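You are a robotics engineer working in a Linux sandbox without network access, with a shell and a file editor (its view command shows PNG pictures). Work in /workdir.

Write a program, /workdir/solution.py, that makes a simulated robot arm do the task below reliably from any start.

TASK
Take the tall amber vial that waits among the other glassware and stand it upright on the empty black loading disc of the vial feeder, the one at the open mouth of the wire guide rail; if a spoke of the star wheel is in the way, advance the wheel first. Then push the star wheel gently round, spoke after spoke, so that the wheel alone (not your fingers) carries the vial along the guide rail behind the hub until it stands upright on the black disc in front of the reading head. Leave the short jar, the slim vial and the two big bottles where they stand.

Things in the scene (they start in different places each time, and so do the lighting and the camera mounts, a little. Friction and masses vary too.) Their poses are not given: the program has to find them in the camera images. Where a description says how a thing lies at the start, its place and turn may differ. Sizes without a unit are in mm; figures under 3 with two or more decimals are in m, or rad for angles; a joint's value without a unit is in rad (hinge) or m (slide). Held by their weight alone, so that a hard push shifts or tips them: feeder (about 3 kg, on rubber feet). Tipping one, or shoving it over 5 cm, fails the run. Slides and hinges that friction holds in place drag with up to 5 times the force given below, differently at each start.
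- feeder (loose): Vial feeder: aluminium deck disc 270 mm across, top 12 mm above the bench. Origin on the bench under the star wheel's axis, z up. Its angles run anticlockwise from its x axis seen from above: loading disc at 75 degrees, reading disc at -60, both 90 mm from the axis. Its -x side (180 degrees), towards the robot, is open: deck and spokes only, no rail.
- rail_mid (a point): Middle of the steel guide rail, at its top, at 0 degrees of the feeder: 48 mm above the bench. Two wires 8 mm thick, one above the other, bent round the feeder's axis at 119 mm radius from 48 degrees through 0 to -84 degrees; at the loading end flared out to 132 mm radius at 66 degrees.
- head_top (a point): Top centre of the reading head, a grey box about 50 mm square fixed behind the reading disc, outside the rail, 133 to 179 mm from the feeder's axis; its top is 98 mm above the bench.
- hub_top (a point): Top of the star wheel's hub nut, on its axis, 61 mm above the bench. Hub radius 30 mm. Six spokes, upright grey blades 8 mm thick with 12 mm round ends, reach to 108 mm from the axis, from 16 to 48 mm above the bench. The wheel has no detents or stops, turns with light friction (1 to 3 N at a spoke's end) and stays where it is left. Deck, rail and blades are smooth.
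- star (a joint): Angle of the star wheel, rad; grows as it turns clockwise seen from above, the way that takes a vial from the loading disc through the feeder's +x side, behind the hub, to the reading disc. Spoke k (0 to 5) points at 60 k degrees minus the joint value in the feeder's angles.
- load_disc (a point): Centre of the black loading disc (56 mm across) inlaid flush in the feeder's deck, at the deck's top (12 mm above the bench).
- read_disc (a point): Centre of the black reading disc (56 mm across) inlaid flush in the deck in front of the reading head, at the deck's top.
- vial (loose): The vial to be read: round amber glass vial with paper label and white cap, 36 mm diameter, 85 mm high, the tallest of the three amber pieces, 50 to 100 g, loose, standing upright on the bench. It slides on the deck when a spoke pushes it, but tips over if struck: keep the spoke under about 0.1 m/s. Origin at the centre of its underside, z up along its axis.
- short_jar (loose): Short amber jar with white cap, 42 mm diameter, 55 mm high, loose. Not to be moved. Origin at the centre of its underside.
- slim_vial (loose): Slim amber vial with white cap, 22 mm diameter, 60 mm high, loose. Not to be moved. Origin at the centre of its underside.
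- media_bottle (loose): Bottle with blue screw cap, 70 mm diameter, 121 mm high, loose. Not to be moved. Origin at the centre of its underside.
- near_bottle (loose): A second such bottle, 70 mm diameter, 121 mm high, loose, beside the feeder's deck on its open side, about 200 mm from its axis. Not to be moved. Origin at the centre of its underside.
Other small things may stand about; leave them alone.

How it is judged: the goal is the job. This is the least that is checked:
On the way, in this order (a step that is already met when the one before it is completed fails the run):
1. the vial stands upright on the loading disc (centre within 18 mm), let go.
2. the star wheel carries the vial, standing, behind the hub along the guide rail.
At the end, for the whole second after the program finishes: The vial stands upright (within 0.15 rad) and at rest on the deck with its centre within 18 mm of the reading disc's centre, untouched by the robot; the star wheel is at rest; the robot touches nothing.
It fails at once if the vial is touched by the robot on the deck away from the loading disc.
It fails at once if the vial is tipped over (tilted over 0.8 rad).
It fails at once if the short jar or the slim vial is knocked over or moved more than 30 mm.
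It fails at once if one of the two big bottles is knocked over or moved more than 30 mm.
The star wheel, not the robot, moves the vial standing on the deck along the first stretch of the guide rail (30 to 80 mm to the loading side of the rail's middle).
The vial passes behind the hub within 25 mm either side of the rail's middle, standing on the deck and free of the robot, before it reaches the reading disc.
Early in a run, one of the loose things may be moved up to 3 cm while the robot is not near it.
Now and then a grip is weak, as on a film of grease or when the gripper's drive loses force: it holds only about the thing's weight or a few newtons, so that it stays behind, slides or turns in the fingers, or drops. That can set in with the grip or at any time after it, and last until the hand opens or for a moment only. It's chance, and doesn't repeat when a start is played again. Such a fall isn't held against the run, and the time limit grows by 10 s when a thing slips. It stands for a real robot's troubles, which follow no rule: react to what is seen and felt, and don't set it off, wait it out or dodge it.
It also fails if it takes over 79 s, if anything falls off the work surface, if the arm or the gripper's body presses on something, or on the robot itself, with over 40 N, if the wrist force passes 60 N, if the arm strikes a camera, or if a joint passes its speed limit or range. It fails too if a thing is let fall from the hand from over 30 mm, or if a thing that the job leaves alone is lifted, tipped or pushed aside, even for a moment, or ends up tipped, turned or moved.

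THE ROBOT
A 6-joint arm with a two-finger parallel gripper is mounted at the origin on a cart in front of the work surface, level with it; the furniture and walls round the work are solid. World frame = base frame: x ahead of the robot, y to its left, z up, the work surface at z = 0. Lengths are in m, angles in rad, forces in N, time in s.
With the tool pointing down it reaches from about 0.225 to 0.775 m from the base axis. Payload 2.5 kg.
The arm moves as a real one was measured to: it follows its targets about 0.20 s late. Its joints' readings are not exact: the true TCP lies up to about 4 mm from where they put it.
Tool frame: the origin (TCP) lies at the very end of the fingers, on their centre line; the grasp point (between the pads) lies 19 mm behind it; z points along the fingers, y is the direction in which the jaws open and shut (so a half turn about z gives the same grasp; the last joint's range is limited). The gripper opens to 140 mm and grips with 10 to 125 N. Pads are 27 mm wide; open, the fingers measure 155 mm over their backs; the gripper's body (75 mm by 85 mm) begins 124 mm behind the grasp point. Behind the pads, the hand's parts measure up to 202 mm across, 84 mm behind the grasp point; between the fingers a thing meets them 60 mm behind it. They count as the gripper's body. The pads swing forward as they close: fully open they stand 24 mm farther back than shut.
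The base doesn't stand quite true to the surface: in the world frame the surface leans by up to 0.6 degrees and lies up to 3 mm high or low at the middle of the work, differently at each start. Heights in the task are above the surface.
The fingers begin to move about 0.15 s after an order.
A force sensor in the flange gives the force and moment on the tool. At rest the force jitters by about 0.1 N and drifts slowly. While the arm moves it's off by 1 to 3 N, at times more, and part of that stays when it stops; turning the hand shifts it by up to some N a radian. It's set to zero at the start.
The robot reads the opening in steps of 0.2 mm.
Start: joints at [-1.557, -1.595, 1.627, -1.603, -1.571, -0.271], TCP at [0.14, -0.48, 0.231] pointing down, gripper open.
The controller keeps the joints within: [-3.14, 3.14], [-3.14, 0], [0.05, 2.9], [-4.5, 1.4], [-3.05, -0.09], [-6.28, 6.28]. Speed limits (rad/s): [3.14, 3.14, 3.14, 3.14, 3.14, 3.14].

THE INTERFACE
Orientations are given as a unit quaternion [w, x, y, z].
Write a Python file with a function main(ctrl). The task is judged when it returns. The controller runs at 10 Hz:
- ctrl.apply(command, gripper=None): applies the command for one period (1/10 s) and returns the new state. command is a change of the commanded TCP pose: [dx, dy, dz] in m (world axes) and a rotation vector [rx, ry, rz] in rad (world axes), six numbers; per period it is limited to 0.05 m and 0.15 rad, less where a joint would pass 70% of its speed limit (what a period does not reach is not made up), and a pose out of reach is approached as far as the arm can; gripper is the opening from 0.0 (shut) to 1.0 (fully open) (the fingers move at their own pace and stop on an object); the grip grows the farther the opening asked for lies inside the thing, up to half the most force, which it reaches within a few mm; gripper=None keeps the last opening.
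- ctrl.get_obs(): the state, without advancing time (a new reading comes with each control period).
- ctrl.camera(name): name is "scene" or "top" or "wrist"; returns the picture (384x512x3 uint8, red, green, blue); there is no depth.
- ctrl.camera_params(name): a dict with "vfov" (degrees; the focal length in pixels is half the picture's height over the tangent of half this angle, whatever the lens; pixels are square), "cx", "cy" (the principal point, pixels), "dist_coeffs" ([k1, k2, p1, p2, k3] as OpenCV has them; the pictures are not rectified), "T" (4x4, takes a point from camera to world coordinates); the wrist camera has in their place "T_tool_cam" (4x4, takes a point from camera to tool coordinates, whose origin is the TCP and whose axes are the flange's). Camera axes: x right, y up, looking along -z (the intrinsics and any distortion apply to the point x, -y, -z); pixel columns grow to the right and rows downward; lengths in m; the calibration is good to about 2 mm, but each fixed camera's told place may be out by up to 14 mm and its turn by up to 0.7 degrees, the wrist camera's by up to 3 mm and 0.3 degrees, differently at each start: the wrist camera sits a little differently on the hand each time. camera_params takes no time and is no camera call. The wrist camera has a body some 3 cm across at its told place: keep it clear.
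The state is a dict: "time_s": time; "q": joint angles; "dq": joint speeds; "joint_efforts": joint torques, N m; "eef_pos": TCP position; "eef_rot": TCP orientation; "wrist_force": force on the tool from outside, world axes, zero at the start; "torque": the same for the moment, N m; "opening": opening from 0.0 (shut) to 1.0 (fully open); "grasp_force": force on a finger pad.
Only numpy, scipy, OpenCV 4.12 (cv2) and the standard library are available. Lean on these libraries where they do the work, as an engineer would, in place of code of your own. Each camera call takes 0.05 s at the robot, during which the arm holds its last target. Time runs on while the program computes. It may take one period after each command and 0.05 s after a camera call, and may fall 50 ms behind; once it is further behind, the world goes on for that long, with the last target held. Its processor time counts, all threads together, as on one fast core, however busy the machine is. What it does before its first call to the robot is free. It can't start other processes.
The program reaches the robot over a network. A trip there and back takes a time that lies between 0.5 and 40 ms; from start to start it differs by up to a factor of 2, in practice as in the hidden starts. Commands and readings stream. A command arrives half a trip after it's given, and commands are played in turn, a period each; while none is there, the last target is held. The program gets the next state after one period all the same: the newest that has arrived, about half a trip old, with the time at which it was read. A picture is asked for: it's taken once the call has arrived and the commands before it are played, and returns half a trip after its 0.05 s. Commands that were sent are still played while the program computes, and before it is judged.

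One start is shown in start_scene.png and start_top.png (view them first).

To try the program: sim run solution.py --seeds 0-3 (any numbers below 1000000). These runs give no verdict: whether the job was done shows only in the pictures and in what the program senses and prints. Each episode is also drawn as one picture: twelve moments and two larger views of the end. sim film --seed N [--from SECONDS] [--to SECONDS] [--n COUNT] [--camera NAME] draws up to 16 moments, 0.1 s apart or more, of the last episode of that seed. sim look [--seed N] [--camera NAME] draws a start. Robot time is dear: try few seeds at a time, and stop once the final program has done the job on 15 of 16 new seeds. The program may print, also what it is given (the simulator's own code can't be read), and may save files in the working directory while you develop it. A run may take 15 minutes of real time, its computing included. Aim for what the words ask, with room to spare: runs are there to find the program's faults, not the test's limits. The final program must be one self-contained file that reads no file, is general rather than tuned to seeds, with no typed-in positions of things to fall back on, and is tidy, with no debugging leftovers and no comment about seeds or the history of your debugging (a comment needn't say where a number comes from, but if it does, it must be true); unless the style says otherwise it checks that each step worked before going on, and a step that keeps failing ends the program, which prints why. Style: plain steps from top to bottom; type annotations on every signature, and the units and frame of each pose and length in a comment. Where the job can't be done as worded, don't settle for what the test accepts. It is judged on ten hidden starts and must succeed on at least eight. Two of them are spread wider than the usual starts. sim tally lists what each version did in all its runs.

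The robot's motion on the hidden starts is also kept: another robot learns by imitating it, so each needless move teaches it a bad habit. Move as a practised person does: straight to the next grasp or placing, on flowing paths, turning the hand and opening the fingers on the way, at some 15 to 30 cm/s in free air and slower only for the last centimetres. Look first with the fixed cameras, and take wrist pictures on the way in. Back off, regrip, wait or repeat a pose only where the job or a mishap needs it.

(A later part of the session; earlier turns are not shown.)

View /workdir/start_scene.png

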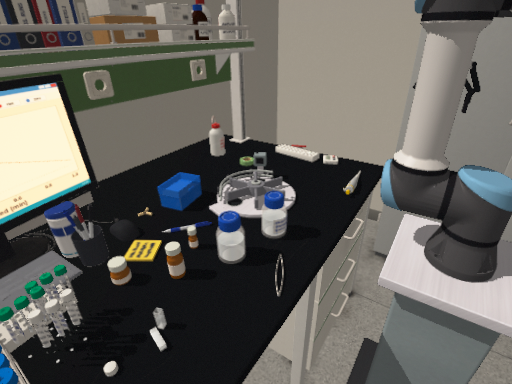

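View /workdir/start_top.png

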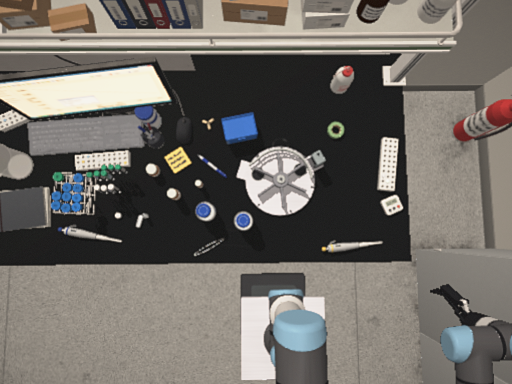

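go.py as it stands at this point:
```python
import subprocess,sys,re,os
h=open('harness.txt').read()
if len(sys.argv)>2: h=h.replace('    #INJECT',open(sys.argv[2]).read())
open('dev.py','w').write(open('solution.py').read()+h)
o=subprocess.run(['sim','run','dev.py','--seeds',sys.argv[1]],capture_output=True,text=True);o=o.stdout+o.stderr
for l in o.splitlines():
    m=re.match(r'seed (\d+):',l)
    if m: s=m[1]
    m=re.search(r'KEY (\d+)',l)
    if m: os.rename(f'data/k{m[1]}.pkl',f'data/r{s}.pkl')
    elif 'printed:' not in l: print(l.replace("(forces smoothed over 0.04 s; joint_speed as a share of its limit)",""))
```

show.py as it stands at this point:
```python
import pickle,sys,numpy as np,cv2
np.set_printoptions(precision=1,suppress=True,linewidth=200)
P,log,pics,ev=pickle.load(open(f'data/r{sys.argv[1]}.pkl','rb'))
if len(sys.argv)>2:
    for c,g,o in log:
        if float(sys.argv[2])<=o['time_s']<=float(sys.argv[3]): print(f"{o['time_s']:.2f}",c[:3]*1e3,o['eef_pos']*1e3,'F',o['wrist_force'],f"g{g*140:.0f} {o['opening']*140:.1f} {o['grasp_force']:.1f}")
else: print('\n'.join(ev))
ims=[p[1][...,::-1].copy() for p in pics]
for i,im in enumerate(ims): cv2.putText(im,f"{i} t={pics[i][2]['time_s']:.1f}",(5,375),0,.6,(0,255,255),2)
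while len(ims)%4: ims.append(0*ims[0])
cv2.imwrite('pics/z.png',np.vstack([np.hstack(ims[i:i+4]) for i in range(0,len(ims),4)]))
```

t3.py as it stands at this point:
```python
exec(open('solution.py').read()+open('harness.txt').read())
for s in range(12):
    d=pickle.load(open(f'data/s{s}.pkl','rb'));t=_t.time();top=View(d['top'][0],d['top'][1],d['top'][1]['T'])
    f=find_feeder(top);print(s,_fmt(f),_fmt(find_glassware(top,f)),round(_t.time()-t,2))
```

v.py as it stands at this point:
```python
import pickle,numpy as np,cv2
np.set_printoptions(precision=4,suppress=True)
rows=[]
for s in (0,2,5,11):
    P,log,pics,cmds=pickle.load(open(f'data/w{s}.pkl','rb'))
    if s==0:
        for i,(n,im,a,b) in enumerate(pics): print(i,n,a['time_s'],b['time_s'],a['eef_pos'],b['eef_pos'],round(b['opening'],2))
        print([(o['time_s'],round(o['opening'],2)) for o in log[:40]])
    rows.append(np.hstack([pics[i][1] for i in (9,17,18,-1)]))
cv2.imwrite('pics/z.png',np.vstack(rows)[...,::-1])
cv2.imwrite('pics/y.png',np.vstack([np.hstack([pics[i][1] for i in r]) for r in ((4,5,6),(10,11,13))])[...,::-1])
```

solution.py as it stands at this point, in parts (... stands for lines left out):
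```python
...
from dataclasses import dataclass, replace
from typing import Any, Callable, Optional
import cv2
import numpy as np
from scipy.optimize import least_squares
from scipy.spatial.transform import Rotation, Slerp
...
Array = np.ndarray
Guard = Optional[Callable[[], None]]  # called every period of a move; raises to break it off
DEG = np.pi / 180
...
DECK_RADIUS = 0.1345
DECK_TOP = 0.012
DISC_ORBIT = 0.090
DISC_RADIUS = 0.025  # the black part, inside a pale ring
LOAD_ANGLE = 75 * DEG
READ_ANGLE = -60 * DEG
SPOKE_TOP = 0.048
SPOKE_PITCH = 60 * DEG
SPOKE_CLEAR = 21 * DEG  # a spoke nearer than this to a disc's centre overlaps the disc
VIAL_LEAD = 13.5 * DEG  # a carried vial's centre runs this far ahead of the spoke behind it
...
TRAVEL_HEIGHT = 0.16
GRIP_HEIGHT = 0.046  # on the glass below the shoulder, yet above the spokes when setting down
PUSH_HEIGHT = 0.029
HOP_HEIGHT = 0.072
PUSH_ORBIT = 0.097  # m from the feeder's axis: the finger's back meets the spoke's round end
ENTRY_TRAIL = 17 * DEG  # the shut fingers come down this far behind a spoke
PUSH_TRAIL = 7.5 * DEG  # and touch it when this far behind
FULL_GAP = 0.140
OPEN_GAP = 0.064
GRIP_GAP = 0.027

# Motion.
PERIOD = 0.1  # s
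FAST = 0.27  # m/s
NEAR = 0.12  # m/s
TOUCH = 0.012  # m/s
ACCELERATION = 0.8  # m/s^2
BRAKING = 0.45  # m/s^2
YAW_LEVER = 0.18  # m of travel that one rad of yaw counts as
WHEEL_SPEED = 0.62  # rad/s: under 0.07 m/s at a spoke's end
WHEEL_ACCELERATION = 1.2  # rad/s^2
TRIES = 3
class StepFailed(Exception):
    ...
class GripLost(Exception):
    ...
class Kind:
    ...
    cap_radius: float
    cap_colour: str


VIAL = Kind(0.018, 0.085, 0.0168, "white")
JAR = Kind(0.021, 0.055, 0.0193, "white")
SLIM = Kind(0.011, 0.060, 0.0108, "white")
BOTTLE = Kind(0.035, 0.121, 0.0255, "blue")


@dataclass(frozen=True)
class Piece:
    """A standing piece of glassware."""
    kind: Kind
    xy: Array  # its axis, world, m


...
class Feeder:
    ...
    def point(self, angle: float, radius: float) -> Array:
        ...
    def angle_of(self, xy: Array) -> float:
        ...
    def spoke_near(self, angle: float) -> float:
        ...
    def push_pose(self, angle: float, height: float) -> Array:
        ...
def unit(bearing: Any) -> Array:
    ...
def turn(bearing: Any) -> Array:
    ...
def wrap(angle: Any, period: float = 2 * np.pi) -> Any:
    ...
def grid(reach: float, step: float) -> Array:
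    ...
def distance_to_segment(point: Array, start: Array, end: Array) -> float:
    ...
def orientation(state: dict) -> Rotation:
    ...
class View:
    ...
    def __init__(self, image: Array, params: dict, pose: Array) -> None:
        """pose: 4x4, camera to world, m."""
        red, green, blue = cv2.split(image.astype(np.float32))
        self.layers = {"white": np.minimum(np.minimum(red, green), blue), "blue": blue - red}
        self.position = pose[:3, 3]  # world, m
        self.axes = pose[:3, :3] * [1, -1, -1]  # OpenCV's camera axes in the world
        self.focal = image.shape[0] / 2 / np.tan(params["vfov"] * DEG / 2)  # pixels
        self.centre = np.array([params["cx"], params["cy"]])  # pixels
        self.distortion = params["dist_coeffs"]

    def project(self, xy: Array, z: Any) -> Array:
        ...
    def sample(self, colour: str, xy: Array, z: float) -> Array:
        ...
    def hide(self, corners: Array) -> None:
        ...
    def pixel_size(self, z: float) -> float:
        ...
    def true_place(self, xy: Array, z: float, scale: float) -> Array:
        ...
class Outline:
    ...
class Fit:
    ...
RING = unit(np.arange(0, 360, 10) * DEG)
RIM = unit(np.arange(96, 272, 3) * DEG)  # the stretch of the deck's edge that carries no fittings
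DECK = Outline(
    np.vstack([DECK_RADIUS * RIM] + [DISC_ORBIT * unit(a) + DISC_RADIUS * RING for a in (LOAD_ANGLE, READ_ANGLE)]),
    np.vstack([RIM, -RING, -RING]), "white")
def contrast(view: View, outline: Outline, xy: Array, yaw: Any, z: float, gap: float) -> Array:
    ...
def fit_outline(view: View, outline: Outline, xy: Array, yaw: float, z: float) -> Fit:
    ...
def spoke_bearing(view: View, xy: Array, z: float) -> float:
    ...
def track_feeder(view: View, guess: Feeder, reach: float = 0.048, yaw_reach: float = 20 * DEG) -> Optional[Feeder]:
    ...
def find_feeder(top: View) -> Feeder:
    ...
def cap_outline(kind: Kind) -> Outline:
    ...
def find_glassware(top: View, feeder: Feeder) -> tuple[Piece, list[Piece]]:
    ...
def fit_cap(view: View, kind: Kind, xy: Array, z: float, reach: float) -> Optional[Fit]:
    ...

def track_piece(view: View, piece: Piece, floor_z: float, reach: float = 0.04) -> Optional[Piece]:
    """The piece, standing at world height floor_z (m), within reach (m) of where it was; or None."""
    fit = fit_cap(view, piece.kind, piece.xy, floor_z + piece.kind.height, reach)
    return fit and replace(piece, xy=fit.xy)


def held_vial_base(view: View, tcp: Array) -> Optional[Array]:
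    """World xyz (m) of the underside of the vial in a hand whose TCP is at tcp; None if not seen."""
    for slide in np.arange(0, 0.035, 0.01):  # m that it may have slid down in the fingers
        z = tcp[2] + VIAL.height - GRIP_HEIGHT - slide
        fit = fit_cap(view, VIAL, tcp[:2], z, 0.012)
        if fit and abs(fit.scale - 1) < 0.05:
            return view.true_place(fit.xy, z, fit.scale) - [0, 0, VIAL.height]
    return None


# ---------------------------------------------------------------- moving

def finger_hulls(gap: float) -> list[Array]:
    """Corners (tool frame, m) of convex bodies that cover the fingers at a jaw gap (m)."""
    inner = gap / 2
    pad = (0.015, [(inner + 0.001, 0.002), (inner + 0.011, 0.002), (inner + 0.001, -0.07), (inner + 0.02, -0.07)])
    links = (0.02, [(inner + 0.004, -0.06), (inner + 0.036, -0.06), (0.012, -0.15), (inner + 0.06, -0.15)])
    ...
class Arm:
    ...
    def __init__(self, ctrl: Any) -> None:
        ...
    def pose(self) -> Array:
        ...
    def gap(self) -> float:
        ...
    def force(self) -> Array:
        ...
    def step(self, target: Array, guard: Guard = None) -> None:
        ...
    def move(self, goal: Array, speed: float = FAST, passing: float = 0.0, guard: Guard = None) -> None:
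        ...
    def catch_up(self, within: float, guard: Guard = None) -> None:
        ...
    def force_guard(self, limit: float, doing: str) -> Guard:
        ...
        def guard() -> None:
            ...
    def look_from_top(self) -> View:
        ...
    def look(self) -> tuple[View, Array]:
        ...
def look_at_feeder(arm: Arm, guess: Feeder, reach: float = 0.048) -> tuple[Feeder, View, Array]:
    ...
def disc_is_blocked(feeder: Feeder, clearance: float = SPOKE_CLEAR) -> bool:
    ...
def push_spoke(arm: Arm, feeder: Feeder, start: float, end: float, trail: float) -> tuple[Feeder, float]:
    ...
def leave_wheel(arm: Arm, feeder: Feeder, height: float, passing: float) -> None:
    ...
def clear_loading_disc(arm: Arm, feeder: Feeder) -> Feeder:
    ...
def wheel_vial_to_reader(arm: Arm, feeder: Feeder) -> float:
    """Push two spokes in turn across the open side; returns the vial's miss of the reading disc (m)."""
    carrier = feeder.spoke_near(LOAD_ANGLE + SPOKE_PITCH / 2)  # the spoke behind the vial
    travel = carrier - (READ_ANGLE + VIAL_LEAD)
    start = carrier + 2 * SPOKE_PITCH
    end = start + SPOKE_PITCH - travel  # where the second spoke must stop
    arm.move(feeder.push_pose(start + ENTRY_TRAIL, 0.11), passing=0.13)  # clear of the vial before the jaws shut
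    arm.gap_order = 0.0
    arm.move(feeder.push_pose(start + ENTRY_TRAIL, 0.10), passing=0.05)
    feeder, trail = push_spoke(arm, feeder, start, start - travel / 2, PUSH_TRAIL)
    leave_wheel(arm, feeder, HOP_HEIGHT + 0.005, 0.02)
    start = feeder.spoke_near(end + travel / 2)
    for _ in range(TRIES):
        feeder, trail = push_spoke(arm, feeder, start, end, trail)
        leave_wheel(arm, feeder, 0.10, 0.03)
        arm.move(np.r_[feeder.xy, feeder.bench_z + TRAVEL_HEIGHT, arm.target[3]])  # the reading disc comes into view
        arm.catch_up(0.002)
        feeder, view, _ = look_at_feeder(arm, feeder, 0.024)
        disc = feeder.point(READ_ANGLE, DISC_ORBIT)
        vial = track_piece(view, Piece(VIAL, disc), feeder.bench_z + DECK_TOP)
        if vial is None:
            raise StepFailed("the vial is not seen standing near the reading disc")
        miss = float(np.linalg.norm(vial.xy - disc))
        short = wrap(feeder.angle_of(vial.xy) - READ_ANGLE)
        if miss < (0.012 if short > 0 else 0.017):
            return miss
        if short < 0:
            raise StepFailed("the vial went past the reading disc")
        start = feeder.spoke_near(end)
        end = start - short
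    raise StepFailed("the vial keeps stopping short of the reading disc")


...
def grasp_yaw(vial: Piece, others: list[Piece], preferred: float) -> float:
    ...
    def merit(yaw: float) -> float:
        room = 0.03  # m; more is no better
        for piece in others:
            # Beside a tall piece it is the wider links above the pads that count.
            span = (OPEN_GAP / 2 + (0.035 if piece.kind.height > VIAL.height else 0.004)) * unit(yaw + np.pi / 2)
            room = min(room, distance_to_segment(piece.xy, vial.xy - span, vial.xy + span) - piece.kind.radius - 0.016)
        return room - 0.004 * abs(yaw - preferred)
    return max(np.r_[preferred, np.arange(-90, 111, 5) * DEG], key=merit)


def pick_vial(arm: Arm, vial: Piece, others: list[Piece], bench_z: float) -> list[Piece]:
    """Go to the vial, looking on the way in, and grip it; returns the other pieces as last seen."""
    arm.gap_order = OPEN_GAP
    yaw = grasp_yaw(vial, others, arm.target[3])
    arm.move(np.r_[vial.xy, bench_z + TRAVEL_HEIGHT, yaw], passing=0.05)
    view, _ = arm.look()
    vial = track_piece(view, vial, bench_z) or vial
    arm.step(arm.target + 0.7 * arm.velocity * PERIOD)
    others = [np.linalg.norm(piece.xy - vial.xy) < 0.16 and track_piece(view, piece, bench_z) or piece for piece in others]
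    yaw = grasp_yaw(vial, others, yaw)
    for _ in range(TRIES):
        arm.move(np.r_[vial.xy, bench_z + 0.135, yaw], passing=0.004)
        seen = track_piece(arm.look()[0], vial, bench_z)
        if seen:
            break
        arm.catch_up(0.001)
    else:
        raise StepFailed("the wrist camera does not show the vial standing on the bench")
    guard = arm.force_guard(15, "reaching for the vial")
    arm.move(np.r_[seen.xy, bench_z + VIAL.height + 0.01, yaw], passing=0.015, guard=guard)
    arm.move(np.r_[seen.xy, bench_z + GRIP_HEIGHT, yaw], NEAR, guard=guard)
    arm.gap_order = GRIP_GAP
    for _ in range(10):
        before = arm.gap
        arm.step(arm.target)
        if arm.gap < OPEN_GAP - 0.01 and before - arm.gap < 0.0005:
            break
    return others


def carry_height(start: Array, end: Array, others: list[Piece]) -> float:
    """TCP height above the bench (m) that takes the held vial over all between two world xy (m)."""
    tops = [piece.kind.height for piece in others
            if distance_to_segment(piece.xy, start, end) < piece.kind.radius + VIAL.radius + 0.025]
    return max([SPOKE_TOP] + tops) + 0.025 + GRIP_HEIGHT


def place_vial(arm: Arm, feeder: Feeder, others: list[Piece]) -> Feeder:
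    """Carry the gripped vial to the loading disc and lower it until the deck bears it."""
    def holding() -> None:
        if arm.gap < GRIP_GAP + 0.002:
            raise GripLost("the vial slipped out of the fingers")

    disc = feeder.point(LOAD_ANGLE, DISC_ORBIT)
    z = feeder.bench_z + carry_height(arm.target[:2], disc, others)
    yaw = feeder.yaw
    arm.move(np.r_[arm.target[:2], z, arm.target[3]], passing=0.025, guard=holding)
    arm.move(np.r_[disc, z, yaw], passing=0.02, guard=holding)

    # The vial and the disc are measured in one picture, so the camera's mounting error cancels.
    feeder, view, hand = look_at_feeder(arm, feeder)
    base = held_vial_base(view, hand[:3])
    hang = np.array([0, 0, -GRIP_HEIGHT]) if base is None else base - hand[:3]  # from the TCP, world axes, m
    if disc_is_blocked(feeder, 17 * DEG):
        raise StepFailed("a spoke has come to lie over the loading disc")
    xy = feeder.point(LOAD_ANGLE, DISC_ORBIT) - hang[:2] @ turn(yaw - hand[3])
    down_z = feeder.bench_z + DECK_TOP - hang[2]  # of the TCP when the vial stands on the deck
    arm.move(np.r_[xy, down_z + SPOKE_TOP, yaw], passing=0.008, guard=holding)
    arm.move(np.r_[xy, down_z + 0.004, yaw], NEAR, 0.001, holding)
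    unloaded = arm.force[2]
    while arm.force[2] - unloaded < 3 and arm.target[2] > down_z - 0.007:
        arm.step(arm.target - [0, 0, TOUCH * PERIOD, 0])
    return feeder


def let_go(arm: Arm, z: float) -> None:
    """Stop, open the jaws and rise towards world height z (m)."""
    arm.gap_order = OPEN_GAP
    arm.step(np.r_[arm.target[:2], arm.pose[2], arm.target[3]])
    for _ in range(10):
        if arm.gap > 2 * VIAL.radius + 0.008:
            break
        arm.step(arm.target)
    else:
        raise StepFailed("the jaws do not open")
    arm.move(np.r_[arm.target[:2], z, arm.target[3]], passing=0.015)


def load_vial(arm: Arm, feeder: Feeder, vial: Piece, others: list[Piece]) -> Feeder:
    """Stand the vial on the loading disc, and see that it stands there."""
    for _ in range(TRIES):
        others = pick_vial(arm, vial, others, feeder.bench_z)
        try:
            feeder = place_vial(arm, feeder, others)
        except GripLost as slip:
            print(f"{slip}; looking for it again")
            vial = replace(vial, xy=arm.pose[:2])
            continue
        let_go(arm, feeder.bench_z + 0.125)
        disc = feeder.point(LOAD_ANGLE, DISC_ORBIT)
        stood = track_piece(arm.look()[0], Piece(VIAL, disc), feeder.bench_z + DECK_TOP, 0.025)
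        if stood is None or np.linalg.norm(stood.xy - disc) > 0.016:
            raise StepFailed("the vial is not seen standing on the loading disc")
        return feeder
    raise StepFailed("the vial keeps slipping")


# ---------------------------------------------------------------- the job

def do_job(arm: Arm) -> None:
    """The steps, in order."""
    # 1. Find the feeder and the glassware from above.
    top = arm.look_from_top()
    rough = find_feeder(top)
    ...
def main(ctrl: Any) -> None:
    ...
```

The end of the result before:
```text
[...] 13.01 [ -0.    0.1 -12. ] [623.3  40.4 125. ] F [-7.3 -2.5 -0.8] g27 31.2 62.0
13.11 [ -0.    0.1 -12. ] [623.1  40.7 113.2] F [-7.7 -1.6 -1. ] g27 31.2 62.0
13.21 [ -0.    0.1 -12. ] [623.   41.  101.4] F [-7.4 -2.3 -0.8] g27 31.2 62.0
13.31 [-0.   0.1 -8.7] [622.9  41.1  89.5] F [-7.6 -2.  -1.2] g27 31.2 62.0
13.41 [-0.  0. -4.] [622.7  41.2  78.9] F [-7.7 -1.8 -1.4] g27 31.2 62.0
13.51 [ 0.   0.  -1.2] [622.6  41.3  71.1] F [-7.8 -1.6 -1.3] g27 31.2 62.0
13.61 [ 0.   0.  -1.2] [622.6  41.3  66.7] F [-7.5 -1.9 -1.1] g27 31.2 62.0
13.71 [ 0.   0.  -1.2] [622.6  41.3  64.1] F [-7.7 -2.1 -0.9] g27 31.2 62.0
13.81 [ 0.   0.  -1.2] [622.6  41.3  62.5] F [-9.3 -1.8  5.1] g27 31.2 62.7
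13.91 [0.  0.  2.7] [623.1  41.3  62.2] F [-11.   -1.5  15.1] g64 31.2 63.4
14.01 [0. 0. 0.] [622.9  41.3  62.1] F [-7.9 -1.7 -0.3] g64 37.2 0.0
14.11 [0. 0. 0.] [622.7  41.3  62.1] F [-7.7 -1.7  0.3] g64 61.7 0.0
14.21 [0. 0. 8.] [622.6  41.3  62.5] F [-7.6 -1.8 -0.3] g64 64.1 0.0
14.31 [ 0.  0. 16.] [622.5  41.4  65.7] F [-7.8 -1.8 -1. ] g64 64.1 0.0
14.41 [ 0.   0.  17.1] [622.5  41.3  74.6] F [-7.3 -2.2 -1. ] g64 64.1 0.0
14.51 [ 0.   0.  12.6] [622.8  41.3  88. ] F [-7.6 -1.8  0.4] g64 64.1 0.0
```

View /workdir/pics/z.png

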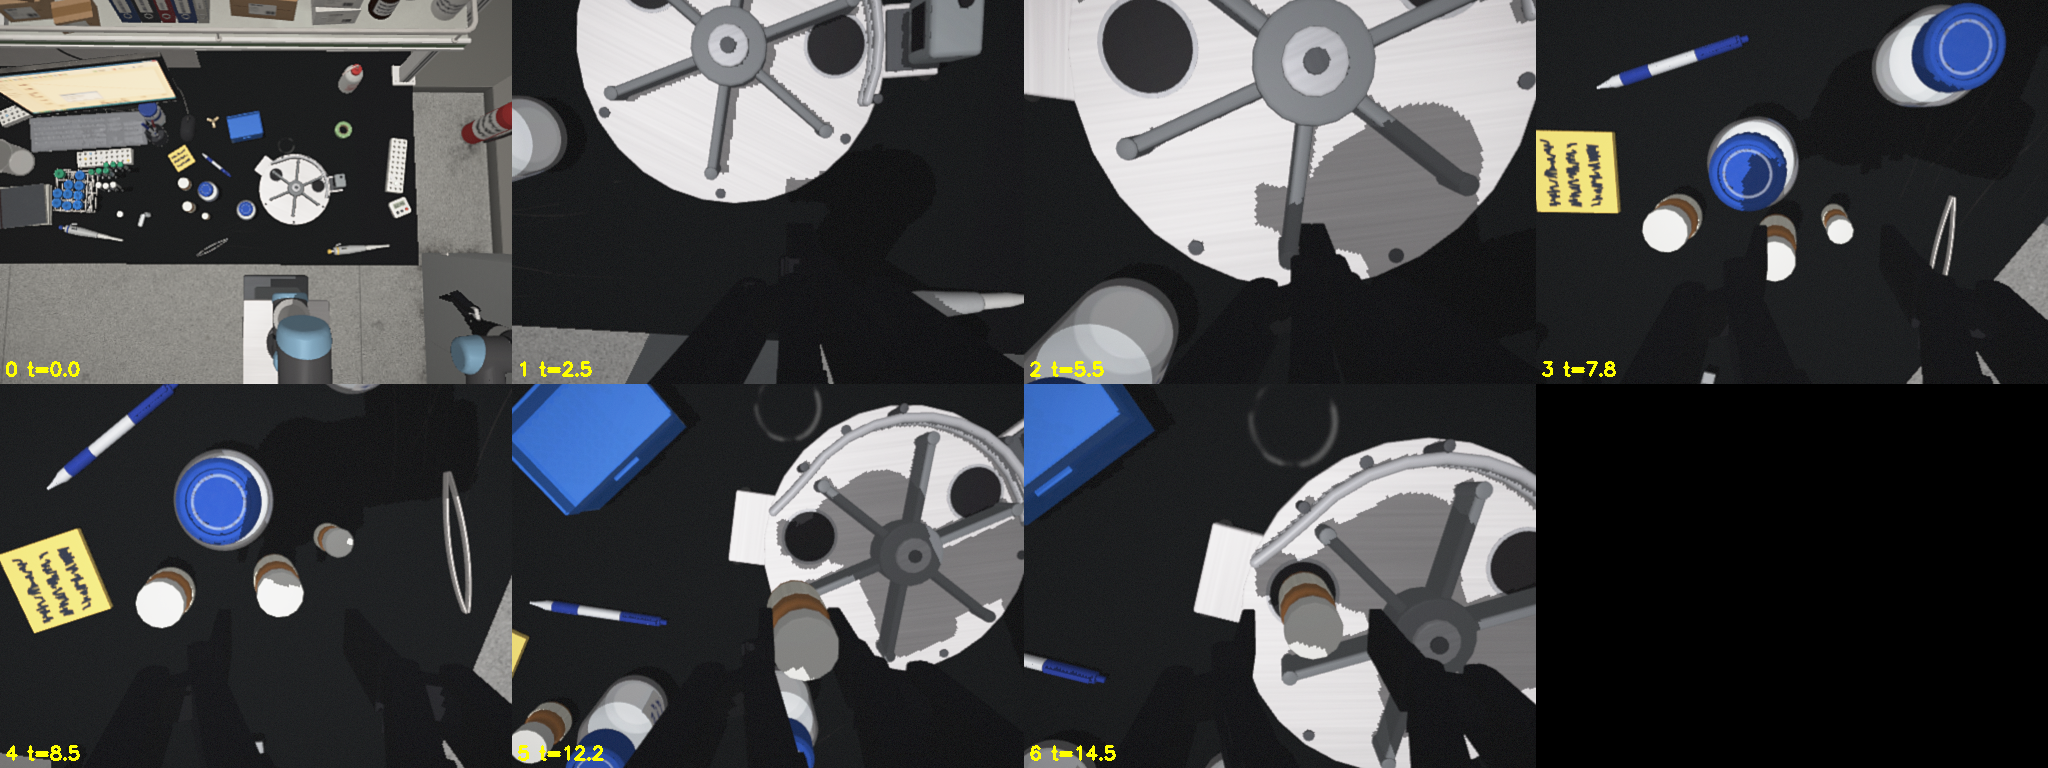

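```bash
cd /workdir; cat > off.py <<'E'
exec(open('solution.py').read()+open('harness.txt').read())
class Fake:
    def __init__(s,P,p): s.P=P;s.p=p;s.o=p[2]
    def get_obs(s): return s.o
    def camera(s,n): s.o=s.p[3]; return s.p[1]
    def camera_params(s,n): return s.P[n]
def getview(f,i):
    d=pickle.load(open(f'data/{f}.pkl','rb'));v,h=Arm(Fake(d[0],d[2][i])).look();v.image=d[2][i][1];return v,h
E
cat > t4.py <<'E'
exec(open('off.py').read())
from scipy.optimize import minimize
S=[]
for f,i,xy,z in (('r0',4,(.496,.351),.004),('r1',4,(.577,.206),.0026),('r1',3,(.577,.206),.0026),('w0',16,(.496,.35),.005),('w2',16,(.496,.404),0),('w2',17,(.496,.404),0),('w5',18,(.568,.286),-.003),('w11',18,(.541,.269),0)):
    v,h=getview(f,i);fit=fit_cap(v,VIAL,np.array(xy),z+.085,.03);print(fit)
    if not fit: continue
    r,g,b=cv2.split(v.image.astype(np.float32));m=(r>35)&(b<.62*r)&(g<.78*r)
    c=v.project(fit.xy,z+.06).astype(int);S.append((v,fit.xy,z,m,c))
def rend(v,xy,z,p):
    im=np.zeros((384*4,512*4),np.uint8)
    for col,prof in ((255,[(.018,p[0]),(.018,p[1]),(.013,p[2])]),(0,[(.0168,p[2]),(.0168,.085)])):
        pts=np.vstack([v.project(xy+r*RING,z+h) for r,h in prof]);cv2.fillConvexPoly(im,cv2.convexHull(((pts+.5)*4).astype(np.int32)),col)
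    return cv2.resize(im,(512,384),interpolation=cv2.INTER_AREA)/255
crop=lambda a,c:a[c[1]-45:c[1]+45,c[0]-45:c[0]+45]
cost=lambda p:sum(np.abs(crop(rend(v,xy,z,p/1e3)-m,c)).sum() for v,xy,z,m,c in S)
r=minimize(cost,[48,58,71],method='Nelder-Mead',options=dict(xatol=.2,fatol=2));print(r.x,r.fun,sum(crop(s[3],s[4]).sum() for s in S))
cv2.imwrite('pics/z.png',cv2.resize(np.hstack([np.vstack([crop(v.image[...,::-1],c),crop(np.dstack([0*m,m,rend(v,xy,z,r.x/1e3)])*255,c).astype(np.uint8)]) for v,xy,z,m,c in S]),None,fx=2.7,fy=2.7))
E
python3 t4.py
```

View /workdir/pics/z.png

View /workdir/pics/film_19_1.png

```text
Fit(xy=array([0.49602253, 0.3512785 ]), yaw=np.float64(1.5441697021073448e-17), scale=np.float64(1.0054732107861661), matched=29)
Fit(xy=array([0.57720984, 0.20639015]), yaw=np.float64(-3.1094243709168706e-18), scale=np.float64(0.9723338510483432), matched=36)
Fit(xy=array([0.57698735, 0.20625726]), yaw=np.float64(-6.678815117035265e-18), scale=np.float64(0.9745476005514573), matched=36)
Fit(xy=array([0.49510762, 0.34738515]), yaw=np.float64(-3.5844507951629225e-17), scale=np.float64(0.9937543502519898), matched=36)
Fit(xy=array([0.49464334, 0.40650962]), yaw=np.float64(-2.1673356391526172e-17), scale=np.float64(0.9957356904963536), matched=36)
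None
Fit(xy=array([0.56752576, 0.28690347]), yaw=np.float64(-4.3346790546893825e-17), scale=np.float64(0.9974526014534268), matched=36)
Fit(xy=array([0.54013384, 0.26647095]), yaw=np.float64(1.5236593645691273e-16), scale=np.float64(1.0138882232393156), matched=35)
[52.59386717 52.57311351 71.17664536] 553.2352941176471 1465
```

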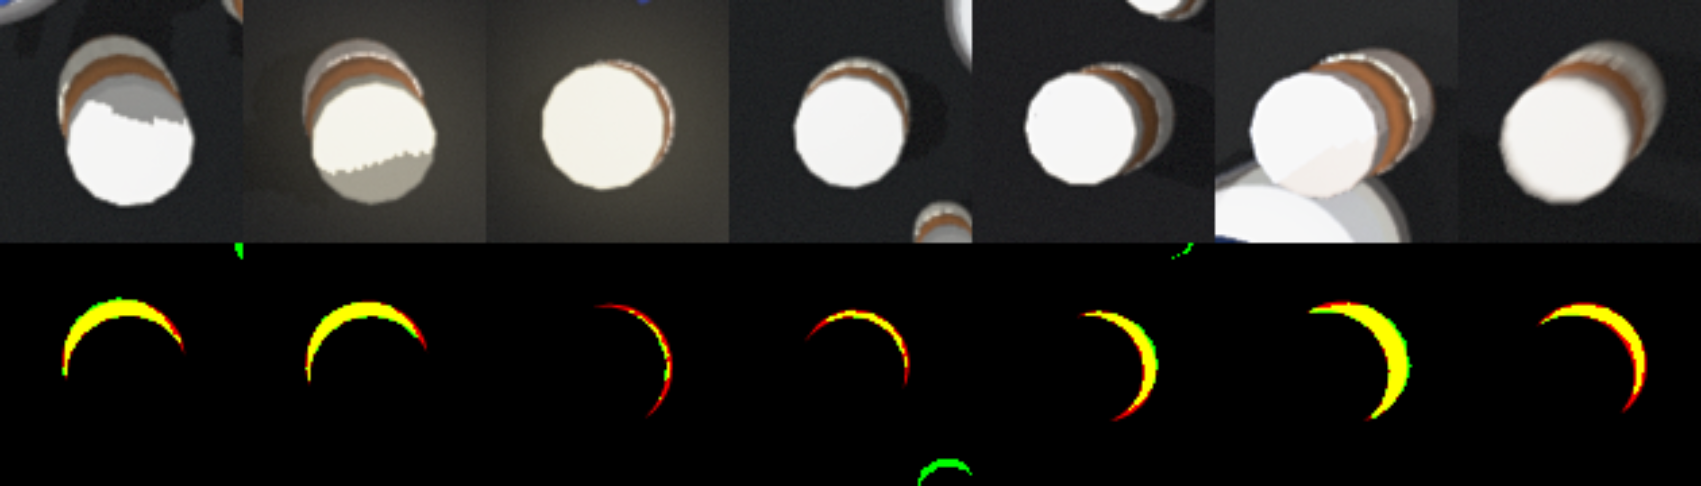

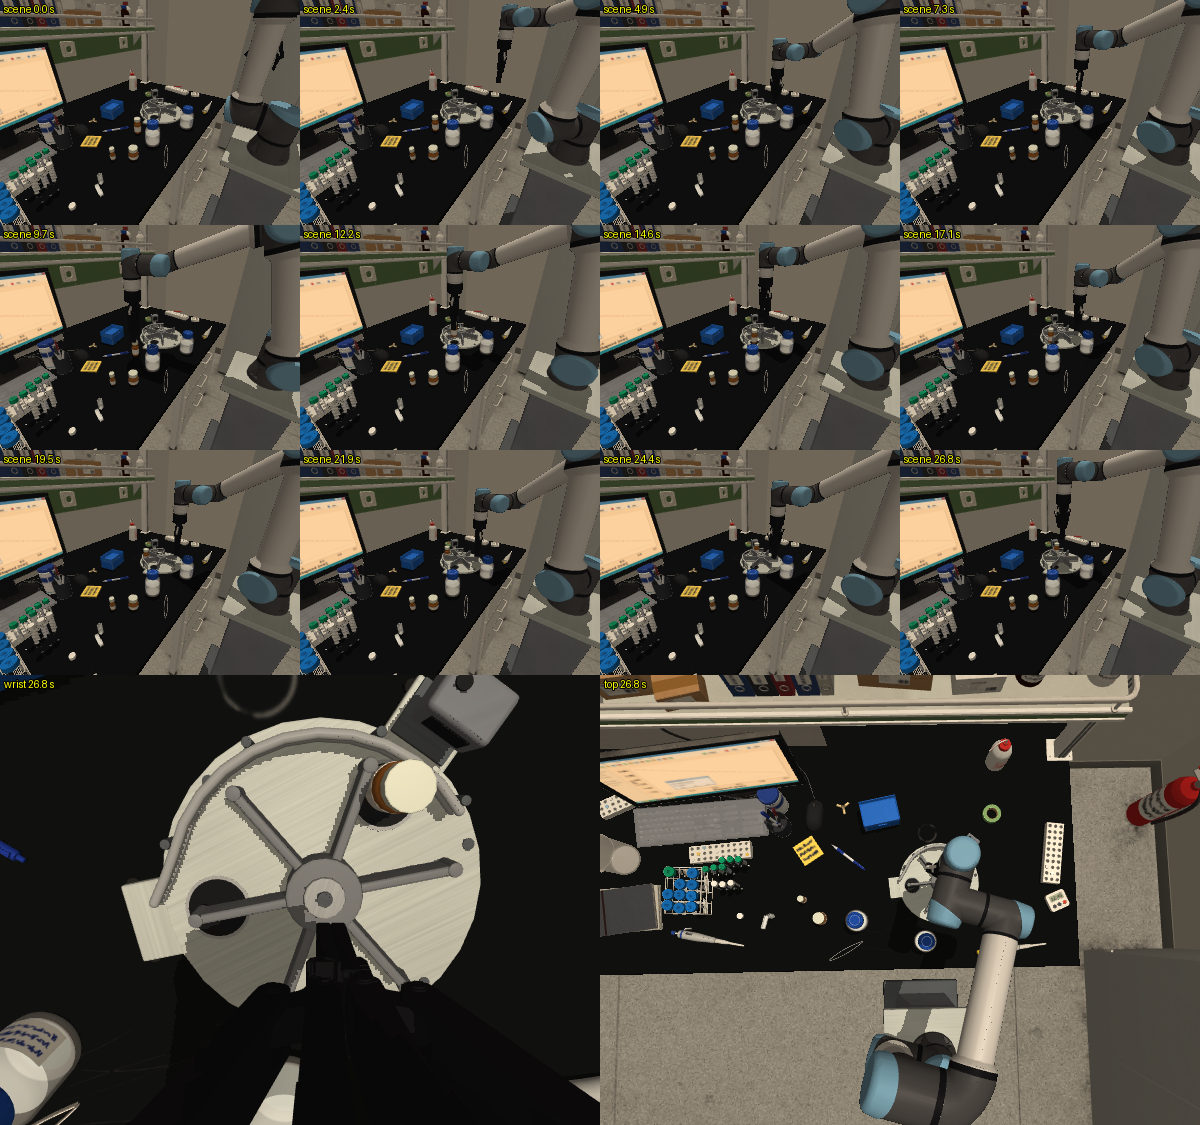

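```bash
cd /workdir; python3 - <<'E'
s=open('solution.py').read()
def rep(a,b):
    global s
    assert s.count(a)==1,a
    s=s.replace(a,b)
def between(a,b,new):
    global s
    i=s.index(a);j=s.index(b,i);s=s[:i]+new+s[j:]
rep('GRIP_GAP = 0.027','GRIP_GAP = 0.024')
rep('''"blue": blue - red}
''','''"blue": blue - red}
        self.amber = ((red > 35) & (blue < 0.62 * red) & (green < 0.78 * red)).astype(np.float32)
''')
between('def held_vial_base','# ---------------------------------------------------------------- moving','''def shoulder_mask(view: View, xy: Array, base_z: float) -> Array:
    """Where the picture would show amber between label and cap of a vial upright at xy, base_z (world, m)."""
    mask = np.zeros(view.amber.shape, np.uint8)
    glass = [(VIAL.radius, LABEL_TOP), (NECK_RADIUS, CAP_BOTTOM)]
    cap = [(VIAL.cap_radius, CAP_BOTTOM), (VIAL.cap_radius, VIAL.height)]
    for value, circles in ((1, glass), (0, cap)):
        pixels = np.vstack([view.project(xy + radius * RING, base_z + height) for radius, height in circles])
        cv2.fillConvexPoly(mask, cv2.convexHull((16 * pixels).astype(np.int32)), value, shift=4)
    return mask


def track_shoulder(view: View, xy: Array, base_z: float, reach: float = 0.04) -> Optional[Array]:
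    """World xy (m) of an upright vial, underside at base_z, within reach (m) of xy; or None.

    Unlike the white cap, the amber shoulder stands out against the deck and in shadow.
    """
    z = base_z + LABEL_TOP
    for margin in (round(reach / view.pixel_size(z)), 3):  # pixels
        mask = shoulder_mask(view, xy, base_z)
        left, top, width, height = cv2.boundingRect(cv2.dilate(mask, np.ones((7, 7))))
        template = mask[top:top + height, left:left + width].astype(np.float32)
        if template.sum() < 30:
            return None
        window = np.pad(view.amber, margin)[top:top + height + 2 * margin, left:left + width + 2 * margin]
        _, overlap, _, (column, row) = cv2.minMaxLoc(cv2.matchTemplate(window, template, cv2.TM_CCORR))
        found = window[row:row + height, column:column + width]
        if overlap < 0.25 * (found.sum() + template.sum()):
            return None
        found = found * cv2.dilate(template, np.ones((7, 7)))
        shift = (np.argwhere(found).mean(0) - np.argwhere(template).mean(0))[::-1] + [column - margin, row - margin]
        pixels_per_mm = view.project(xy + 0.001 * np.eye(2), z) - view.project(xy, z)
        xy = xy + 0.001 * np.linalg.solve(pixels_per_mm.T, shift)
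    return xy


''')
rep('''BOTTLE = Kind(0.035, 0.121, 0.0255, "blue")
''','''BOTTLE = Kind(0.035, 0.121, 0.0255, "blue")
LABEL_TOP, CAP_BOTTOM = 0.052, 0.071  # m above the tall vial's underside
NECK_RADIUS = 0.013  # m
''')
between('        arm.move(np.r_[feeder.xy, feeder.bench_z + TRAVEL','        if miss <','''        lookout = feeder.point(100 * DEG, 0.04)  # from here the camera sees the reading disc at a slant
        arm.move(np.r_[lookout, feeder.bench_z + TRAVEL_HEIGHT, arm.target[3]])
        arm.catch_up(0.002)
        feeder, view, _ = look_at_feeder(arm, feeder, 0.024)
        disc = feeder.point(READ_ANGLE, DISC_ORBIT)
        vial_xy = track_shoulder(view, disc, feeder.bench_z + DECK_TOP)
        if vial_xy is None:
            raise StepFailed("the vial is not seen standing near the reading disc")
        miss = float(np.linalg.norm(vial_xy - disc))
        short = wrap(feeder.angle_of(vial_xy) - READ_ANGLE)
''')
rep("room = 0.03  #","room = 0.02  #")
between('def pick_vial','def carry_height','''def reach_for_vial(arm: Arm, vial: Piece, others: list[Piece], bench_z: float, floor_z: float) -> list[Piece]:
    """Bring the open jaws down round the vial standing at world height floor_z (m), looking on the way in.

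    Returns the other pieces, which stand at bench_z (m), as last seen.
    """
    arm.gap_order = OPEN_GAP
    yaw = grasp_yaw(vial, others, arm.target[3])
    for height, passing in [(TRAVEL_HEIGHT, 0.05)] + TRIES * [(0.14, 0.004)]:
        arm.move(np.r_[vial.xy, bench_z + height, yaw], passing=passing)
        view, _ = arm.look()
        by_cap = track_piece(view, vial, floor_z)
        seen = by_cap.xy if by_cap else track_shoulder(view, vial.xy, floor_z)
        if seen is not None:
            vial = replace(vial, xy=seen)
        others = [(track_piece(view, piece, bench_z) or piece) if np.linalg.norm(piece.xy - vial.xy) < 0.16 else piece
                  for piece in others]
        yaw = grasp_yaw(vial, others, yaw)
        if seen is not None and np.linalg.norm(seen - arm.target[:2]) < 0.008 and abs(yaw - arm.target[3]) < 0.2:
            break
    else:
        raise StepFailed("the wrist camera does not show the vial standing")
    guard = arm.force_guard(15, "reaching for the vial")
    arm.move(np.r_[vial.xy, floor_z + VIAL.height + 0.01, yaw], passing=0.015, guard=guard)
    arm.move(np.r_[vial.xy, floor_z + GRIP_HEIGHT, yaw], NEAR, guard=guard)
    return others


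class Grip:
    """The hold on the vial, watched by the jaw gap and by the wrist camera."""

    def __init__(self, arm: Arm) -> None:
        """Close the jaws on the vial and note how it lies in them."""
        self.arm = arm
        arm.catch_up(0.005)
        arm.gap_order = GRIP_GAP
        for _ in range(7):
            arm.step(arm.target)
            if arm.state["grasp_force"] > 30:
                break
        else:
            raise GripLost("the grip is weak")
        self.slide = 0.0  # m that the vial has slid down since
        self.offset, self.from_camera, self.below_camera = self.sight(*arm.look())

    def sight(self, view: View, hand: Array) -> tuple[Array, float, float]:
        """The vial's axis from the TCP (xy, turned with the hand); its shoulder out from and below the camera (m)."""
        base_z = hand[2] - GRIP_HEIGHT - self.slide
        xy = track_shoulder(view, hand[:2], base_z, 0.018)
        if xy is None:
            raise GripLost("the vial is not seen between the fingers")
        return ((xy - hand[:2]) @ turn(-hand[3]), float(np.linalg.norm(xy - view.position[:2])),
                view.position[2] - base_z - LABEL_TOP)

    def hang(self, view: View, hand: Array) -> float:
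        """How far the vial's underside is below the TCP (m), from a wrist picture and its hand pose."""
        _, from_camera, below_camera = self.sight(view, hand)
        self.slide = below_camera * self.from_camera / from_camera - self.below_camera
        return GRIP_HEIGHT + self.slide

    def check(self) -> None:
        """Guard: the jaws shut once the vial has left them."""
        if self.arm.gap < GRIP_GAP + 0.002:
            raise GripLost("the vial slipped out of the fingers")


''')
between('def place_vial','def let_go','''def set_down(arm: Arm, grip: Grip, xy: Array, floor_z: float, yaw: float) -> None:
    """Lower the hand at world xy (m) and yaw (rad) until the surface at floor_z (m) bears the vial."""
    arm.move(np.r_[xy, floor_z + GRIP_HEIGHT + grip.slide + 0.016, yaw], NEAR, 0.004, grip.check)
    down_z = floor_z + grip.hang(*arm.look())
    unloaded = arm.force[2]
    arm.move(np.r_[xy, down_z + 0.004, yaw], NEAR / 2, 0.001, grip.check)
    while arm.force[2] - unloaded < 3 and arm.target[2] > down_z - 0.008:
        arm.step(arm.target - [0, 0, TOUCH * PERIOD, 0])


def carry_to_disc(arm: Arm, grip: Grip, feeder: Feeder, others: list[Piece]) -> Feeder:
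    """Lift the gripped vial, carry it over and set it down on the loading disc."""
    origin, yaw = arm.target, feeder.yaw
    disc = feeder.point(LOAD_ANGLE, DISC_ORBIT)
    lifted = np.r_[origin[:2], feeder.bench_z + carry_height(origin[:2], disc, others), origin[3]]
    arm.move(lifted, 0.16, lifted[2] - origin[2] - 0.05, grip.check)
    if grip.hang(*arm.look()) > GRIP_HEIGHT + 0.007:
        arm.catch_up(0.002, grip.check)
        grip.hang(*arm.look())
        set_down(arm, grip, origin[:2], origin[2] - GRIP_HEIGHT, origin[3])
        raise GripLost("the vial slid in the fingers")
    arm.move(lifted, passing=0.025, guard=grip.check)
    arm.move(np.r_[disc, lifted[2], yaw], passing=0.012, guard=grip.check)

    # One camera measures both the vial in the hand and the disc, so its mounting error cancels.
    feeder, view, hand = look_at_feeder(arm, feeder)
    if disc_is_blocked(feeder, 17 * DEG):
        raise StepFailed("a spoke has come to lie over the loading disc")
    xy = feeder.point(LOAD_ANGLE, DISC_ORBIT) - grip.offset @ turn(yaw)
    above_spokes = feeder.bench_z + SPOKE_TOP + 0.008 + grip.hang(view, hand)
    arm.move(np.r_[xy, above_spokes, yaw], passing=0.008, guard=grip.check)
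    set_down(arm, grip, xy, feeder.bench_z + DECK_TOP, yaw)
    return feeder


''')
between('def load_vial','# ---------------------------------------------------------------- the job','''def load_vial(arm: Arm, feeder: Feeder, vial: Piece, others: list[Piece]) -> Feeder:
    """Stand the vial on the loading disc, and see that it stands there."""
    for _ in range(TRIES):
        others = reach_for_vial(arm, vial, others, feeder.bench_z, feeder.bench_z)
        try:
            feeder = carry_to_disc(arm, Grip(arm), feeder, others)
        except GripLost as slip:
            print(f"Mishap: {slip}.")
        vial = replace(vial, xy=arm.pose[:2])
        let_go(arm, feeder.bench_z + 0.125)
        if np.linalg.norm(vial.xy - feeder.xy) > DECK_RADIUS:
            continue
        disc = feeder.point(LOAD_ANGLE, DISC_ORBIT)
        stood = track_shoulder(arm.look()[0], disc, feeder.bench_z + DECK_TOP)
        if stood is None or np.linalg.norm(stood - disc) > 0.016:
            raise StepFailed("the vial is not seen standing on the loading disc")
        return feeder
    raise StepFailed("the vial keeps slipping")


''')
open('solution.py','w').write(s)
h=open('harness.txt').read()
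h=h.replace('held_vial_base','track_shoulder').replace("    #INJECT","""    _h=Grip.hang
    def hang(s,*a):
        x=_h(s,*a); ev.append(f"{r.t:5.1f} slide {s.slide*1e3:.1f} off {np.round(s.offset*1e3,1)}"); return x
    Grip.hang=hang
    #INJECT""")
open('harness.txt','w').write(h)
E
python3 go.py 2-9; for s in 2 3 4 5 6 7 8 9; do python3 show.py $s | grep -E "slide|None" | tr '\n' ';'; echo; done
```

```text
seed 2: ran (27.23 s, 0.1 s of it while the program computed)
  peaks : {'wrist_N': 21.53, 'joint_speed': 0.49}
    Done: the vial stands 5 mm from the centre of the reading disc.
seed 3: ran (21.81 s, 0.11 s of it while the program computed)
  peaks : {'wrist_N': 25.89, 'joint_speed': 0.46}
    Done: the vial stands 6 mm from the centre of the reading disc.
seed 4: ran (23.81 s, 0.08 s of it while the program computed)
  peaks : {'wrist_N': 20.07, 'joint_speed': 0.48}
    Done: the vial stands 7 mm from the centre of the reading disc.
seed 5: ran (28.03 s, 0.11 s of it while the program computed)
  peaks : {'wrist_N': 14.98, 'joint_speed': 0.47}
    Done: the vial stands 6 mm from the centre of the reading disc.
seed 6: ran (23.8 s, 0.11 s of it while the program computed)
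  peaks : {'wrist_N': 22.93, 'joint_speed': 0.47}
    Done: the vial stands 5 mm from the centre of the reading disc.
seed 7: ran (26.33 s, 0.07 s of it while the program computed)
  peaks : {'wrist_N': 16.61, 'joint_speed': 0.47}
    Done: the vial stands 6 mm from the centre of the reading disc.
seed 8: ran (26.8 s, 0.08 s of it while the program computed)
  peaks : {'wrist_N': 25.11, 'joint_speed': 0.47}
    Mishap: the vial slipped out of the fingers.
    Done: the vial stands 6 mm from the centre of the reading disc.
seed 9: ran (15.18 s, 0.09 s of it while the program computed)
  peaks : {'wrist_N': 14.86, 'joint_speed': 0.21}
    Stopped: the vial is not seen standing on the loading disc.
seed 2 drawn, picture: /workdir/pics/film_27_2.png
seed 3 drawn, picture: /workdir/pics/film_27_3.png
seed 4 drawn, picture: /workdir/pics/film_27_4.png
seed 5 drawn, picture: /workdir/pics/film_27_5.png
seed 6 drawn, picture: /workdir/pics/film_27_6.png
seed 7 drawn, picture: /workdir/pics/film_27_7.png
seed 8 drawn, picture: /workdir/pics/film_27_8.png
seed 9 drawn, picture: /workdir/pics/film_27_9.png
8 run
  7.3 pic3 track_piece None;  7.8 pic4 track_piece None;  9.9 slide -1.1 off [ 1.5 -2. ]; 11.6 slide -1.2 off [ 1.5 -2. ]; 12.3 slide -1.0 off [ 1.5 -2. ];
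  5.7 slide -1.1 off [ 1.1 -1.4];  6.8 slide -1.3 off [ 1.1 -1.4];  7.4 slide -1.0 off [ 1.1 -1.4];
  4.1 pic2 track_piece None;  4.6 pic3 track_piece None;  6.7 slide -0.9 off [ 1.9 -1.3];  8.6 slide -1.9 off [ 1.9 -1.3];  9.2 slide -2.2 off [ 1.9 -1.3];
  7.2 pic3 track_piece None;  7.2 pic3 track_piece None;  7.2 pic3 track_piece None;  7.2 pic3 track_piece None;  8.1 pic4 track_piece None; 10.2 slide -0.3 off [ 1.3 -2.2]; 12.3 slide -0.3 off [ 1.3 -2.2]; 13.2 slide -0.1 off [ 1.3 -2.2];
  6.8 slide -0.9 off [ 1.6 -2.1];  8.8 slide -1.2 off [ 1.6 -2.1];  9.5 slide -1.2 off [ 1.6 -2.1];
  7.3 pic3 track_piece None;  9.7 slide -1.3 off [ 1.1 -0.7]; 11.2 slide -1.2 off [ 1.1 -0.7]; 11.8 slide -1.4 off [ 1.1 -0.7];
  7.2 slide 18.2 off [ 1.  -0.7];  7.9 pic6 track_piece None;  9.9 slide -0.6 off [ 1.6 -0.5]; 11.7 slide -0.3 off [ 1.6 -0.5]; 12.3 slide -0.4 off [ 1.6 -0.5];
  7.9 pic3 track_piece None;  8.4 pic4 track_piece None; 10.4 slide -2.1 off [ 0.8 -2.9]; 12.0 slide -5.3 off [ 0.8 -2.9]; 12.6 slide -5.1 off [ 0.8 -2.9]; 13.8 pic9 track_shoulder None;
```

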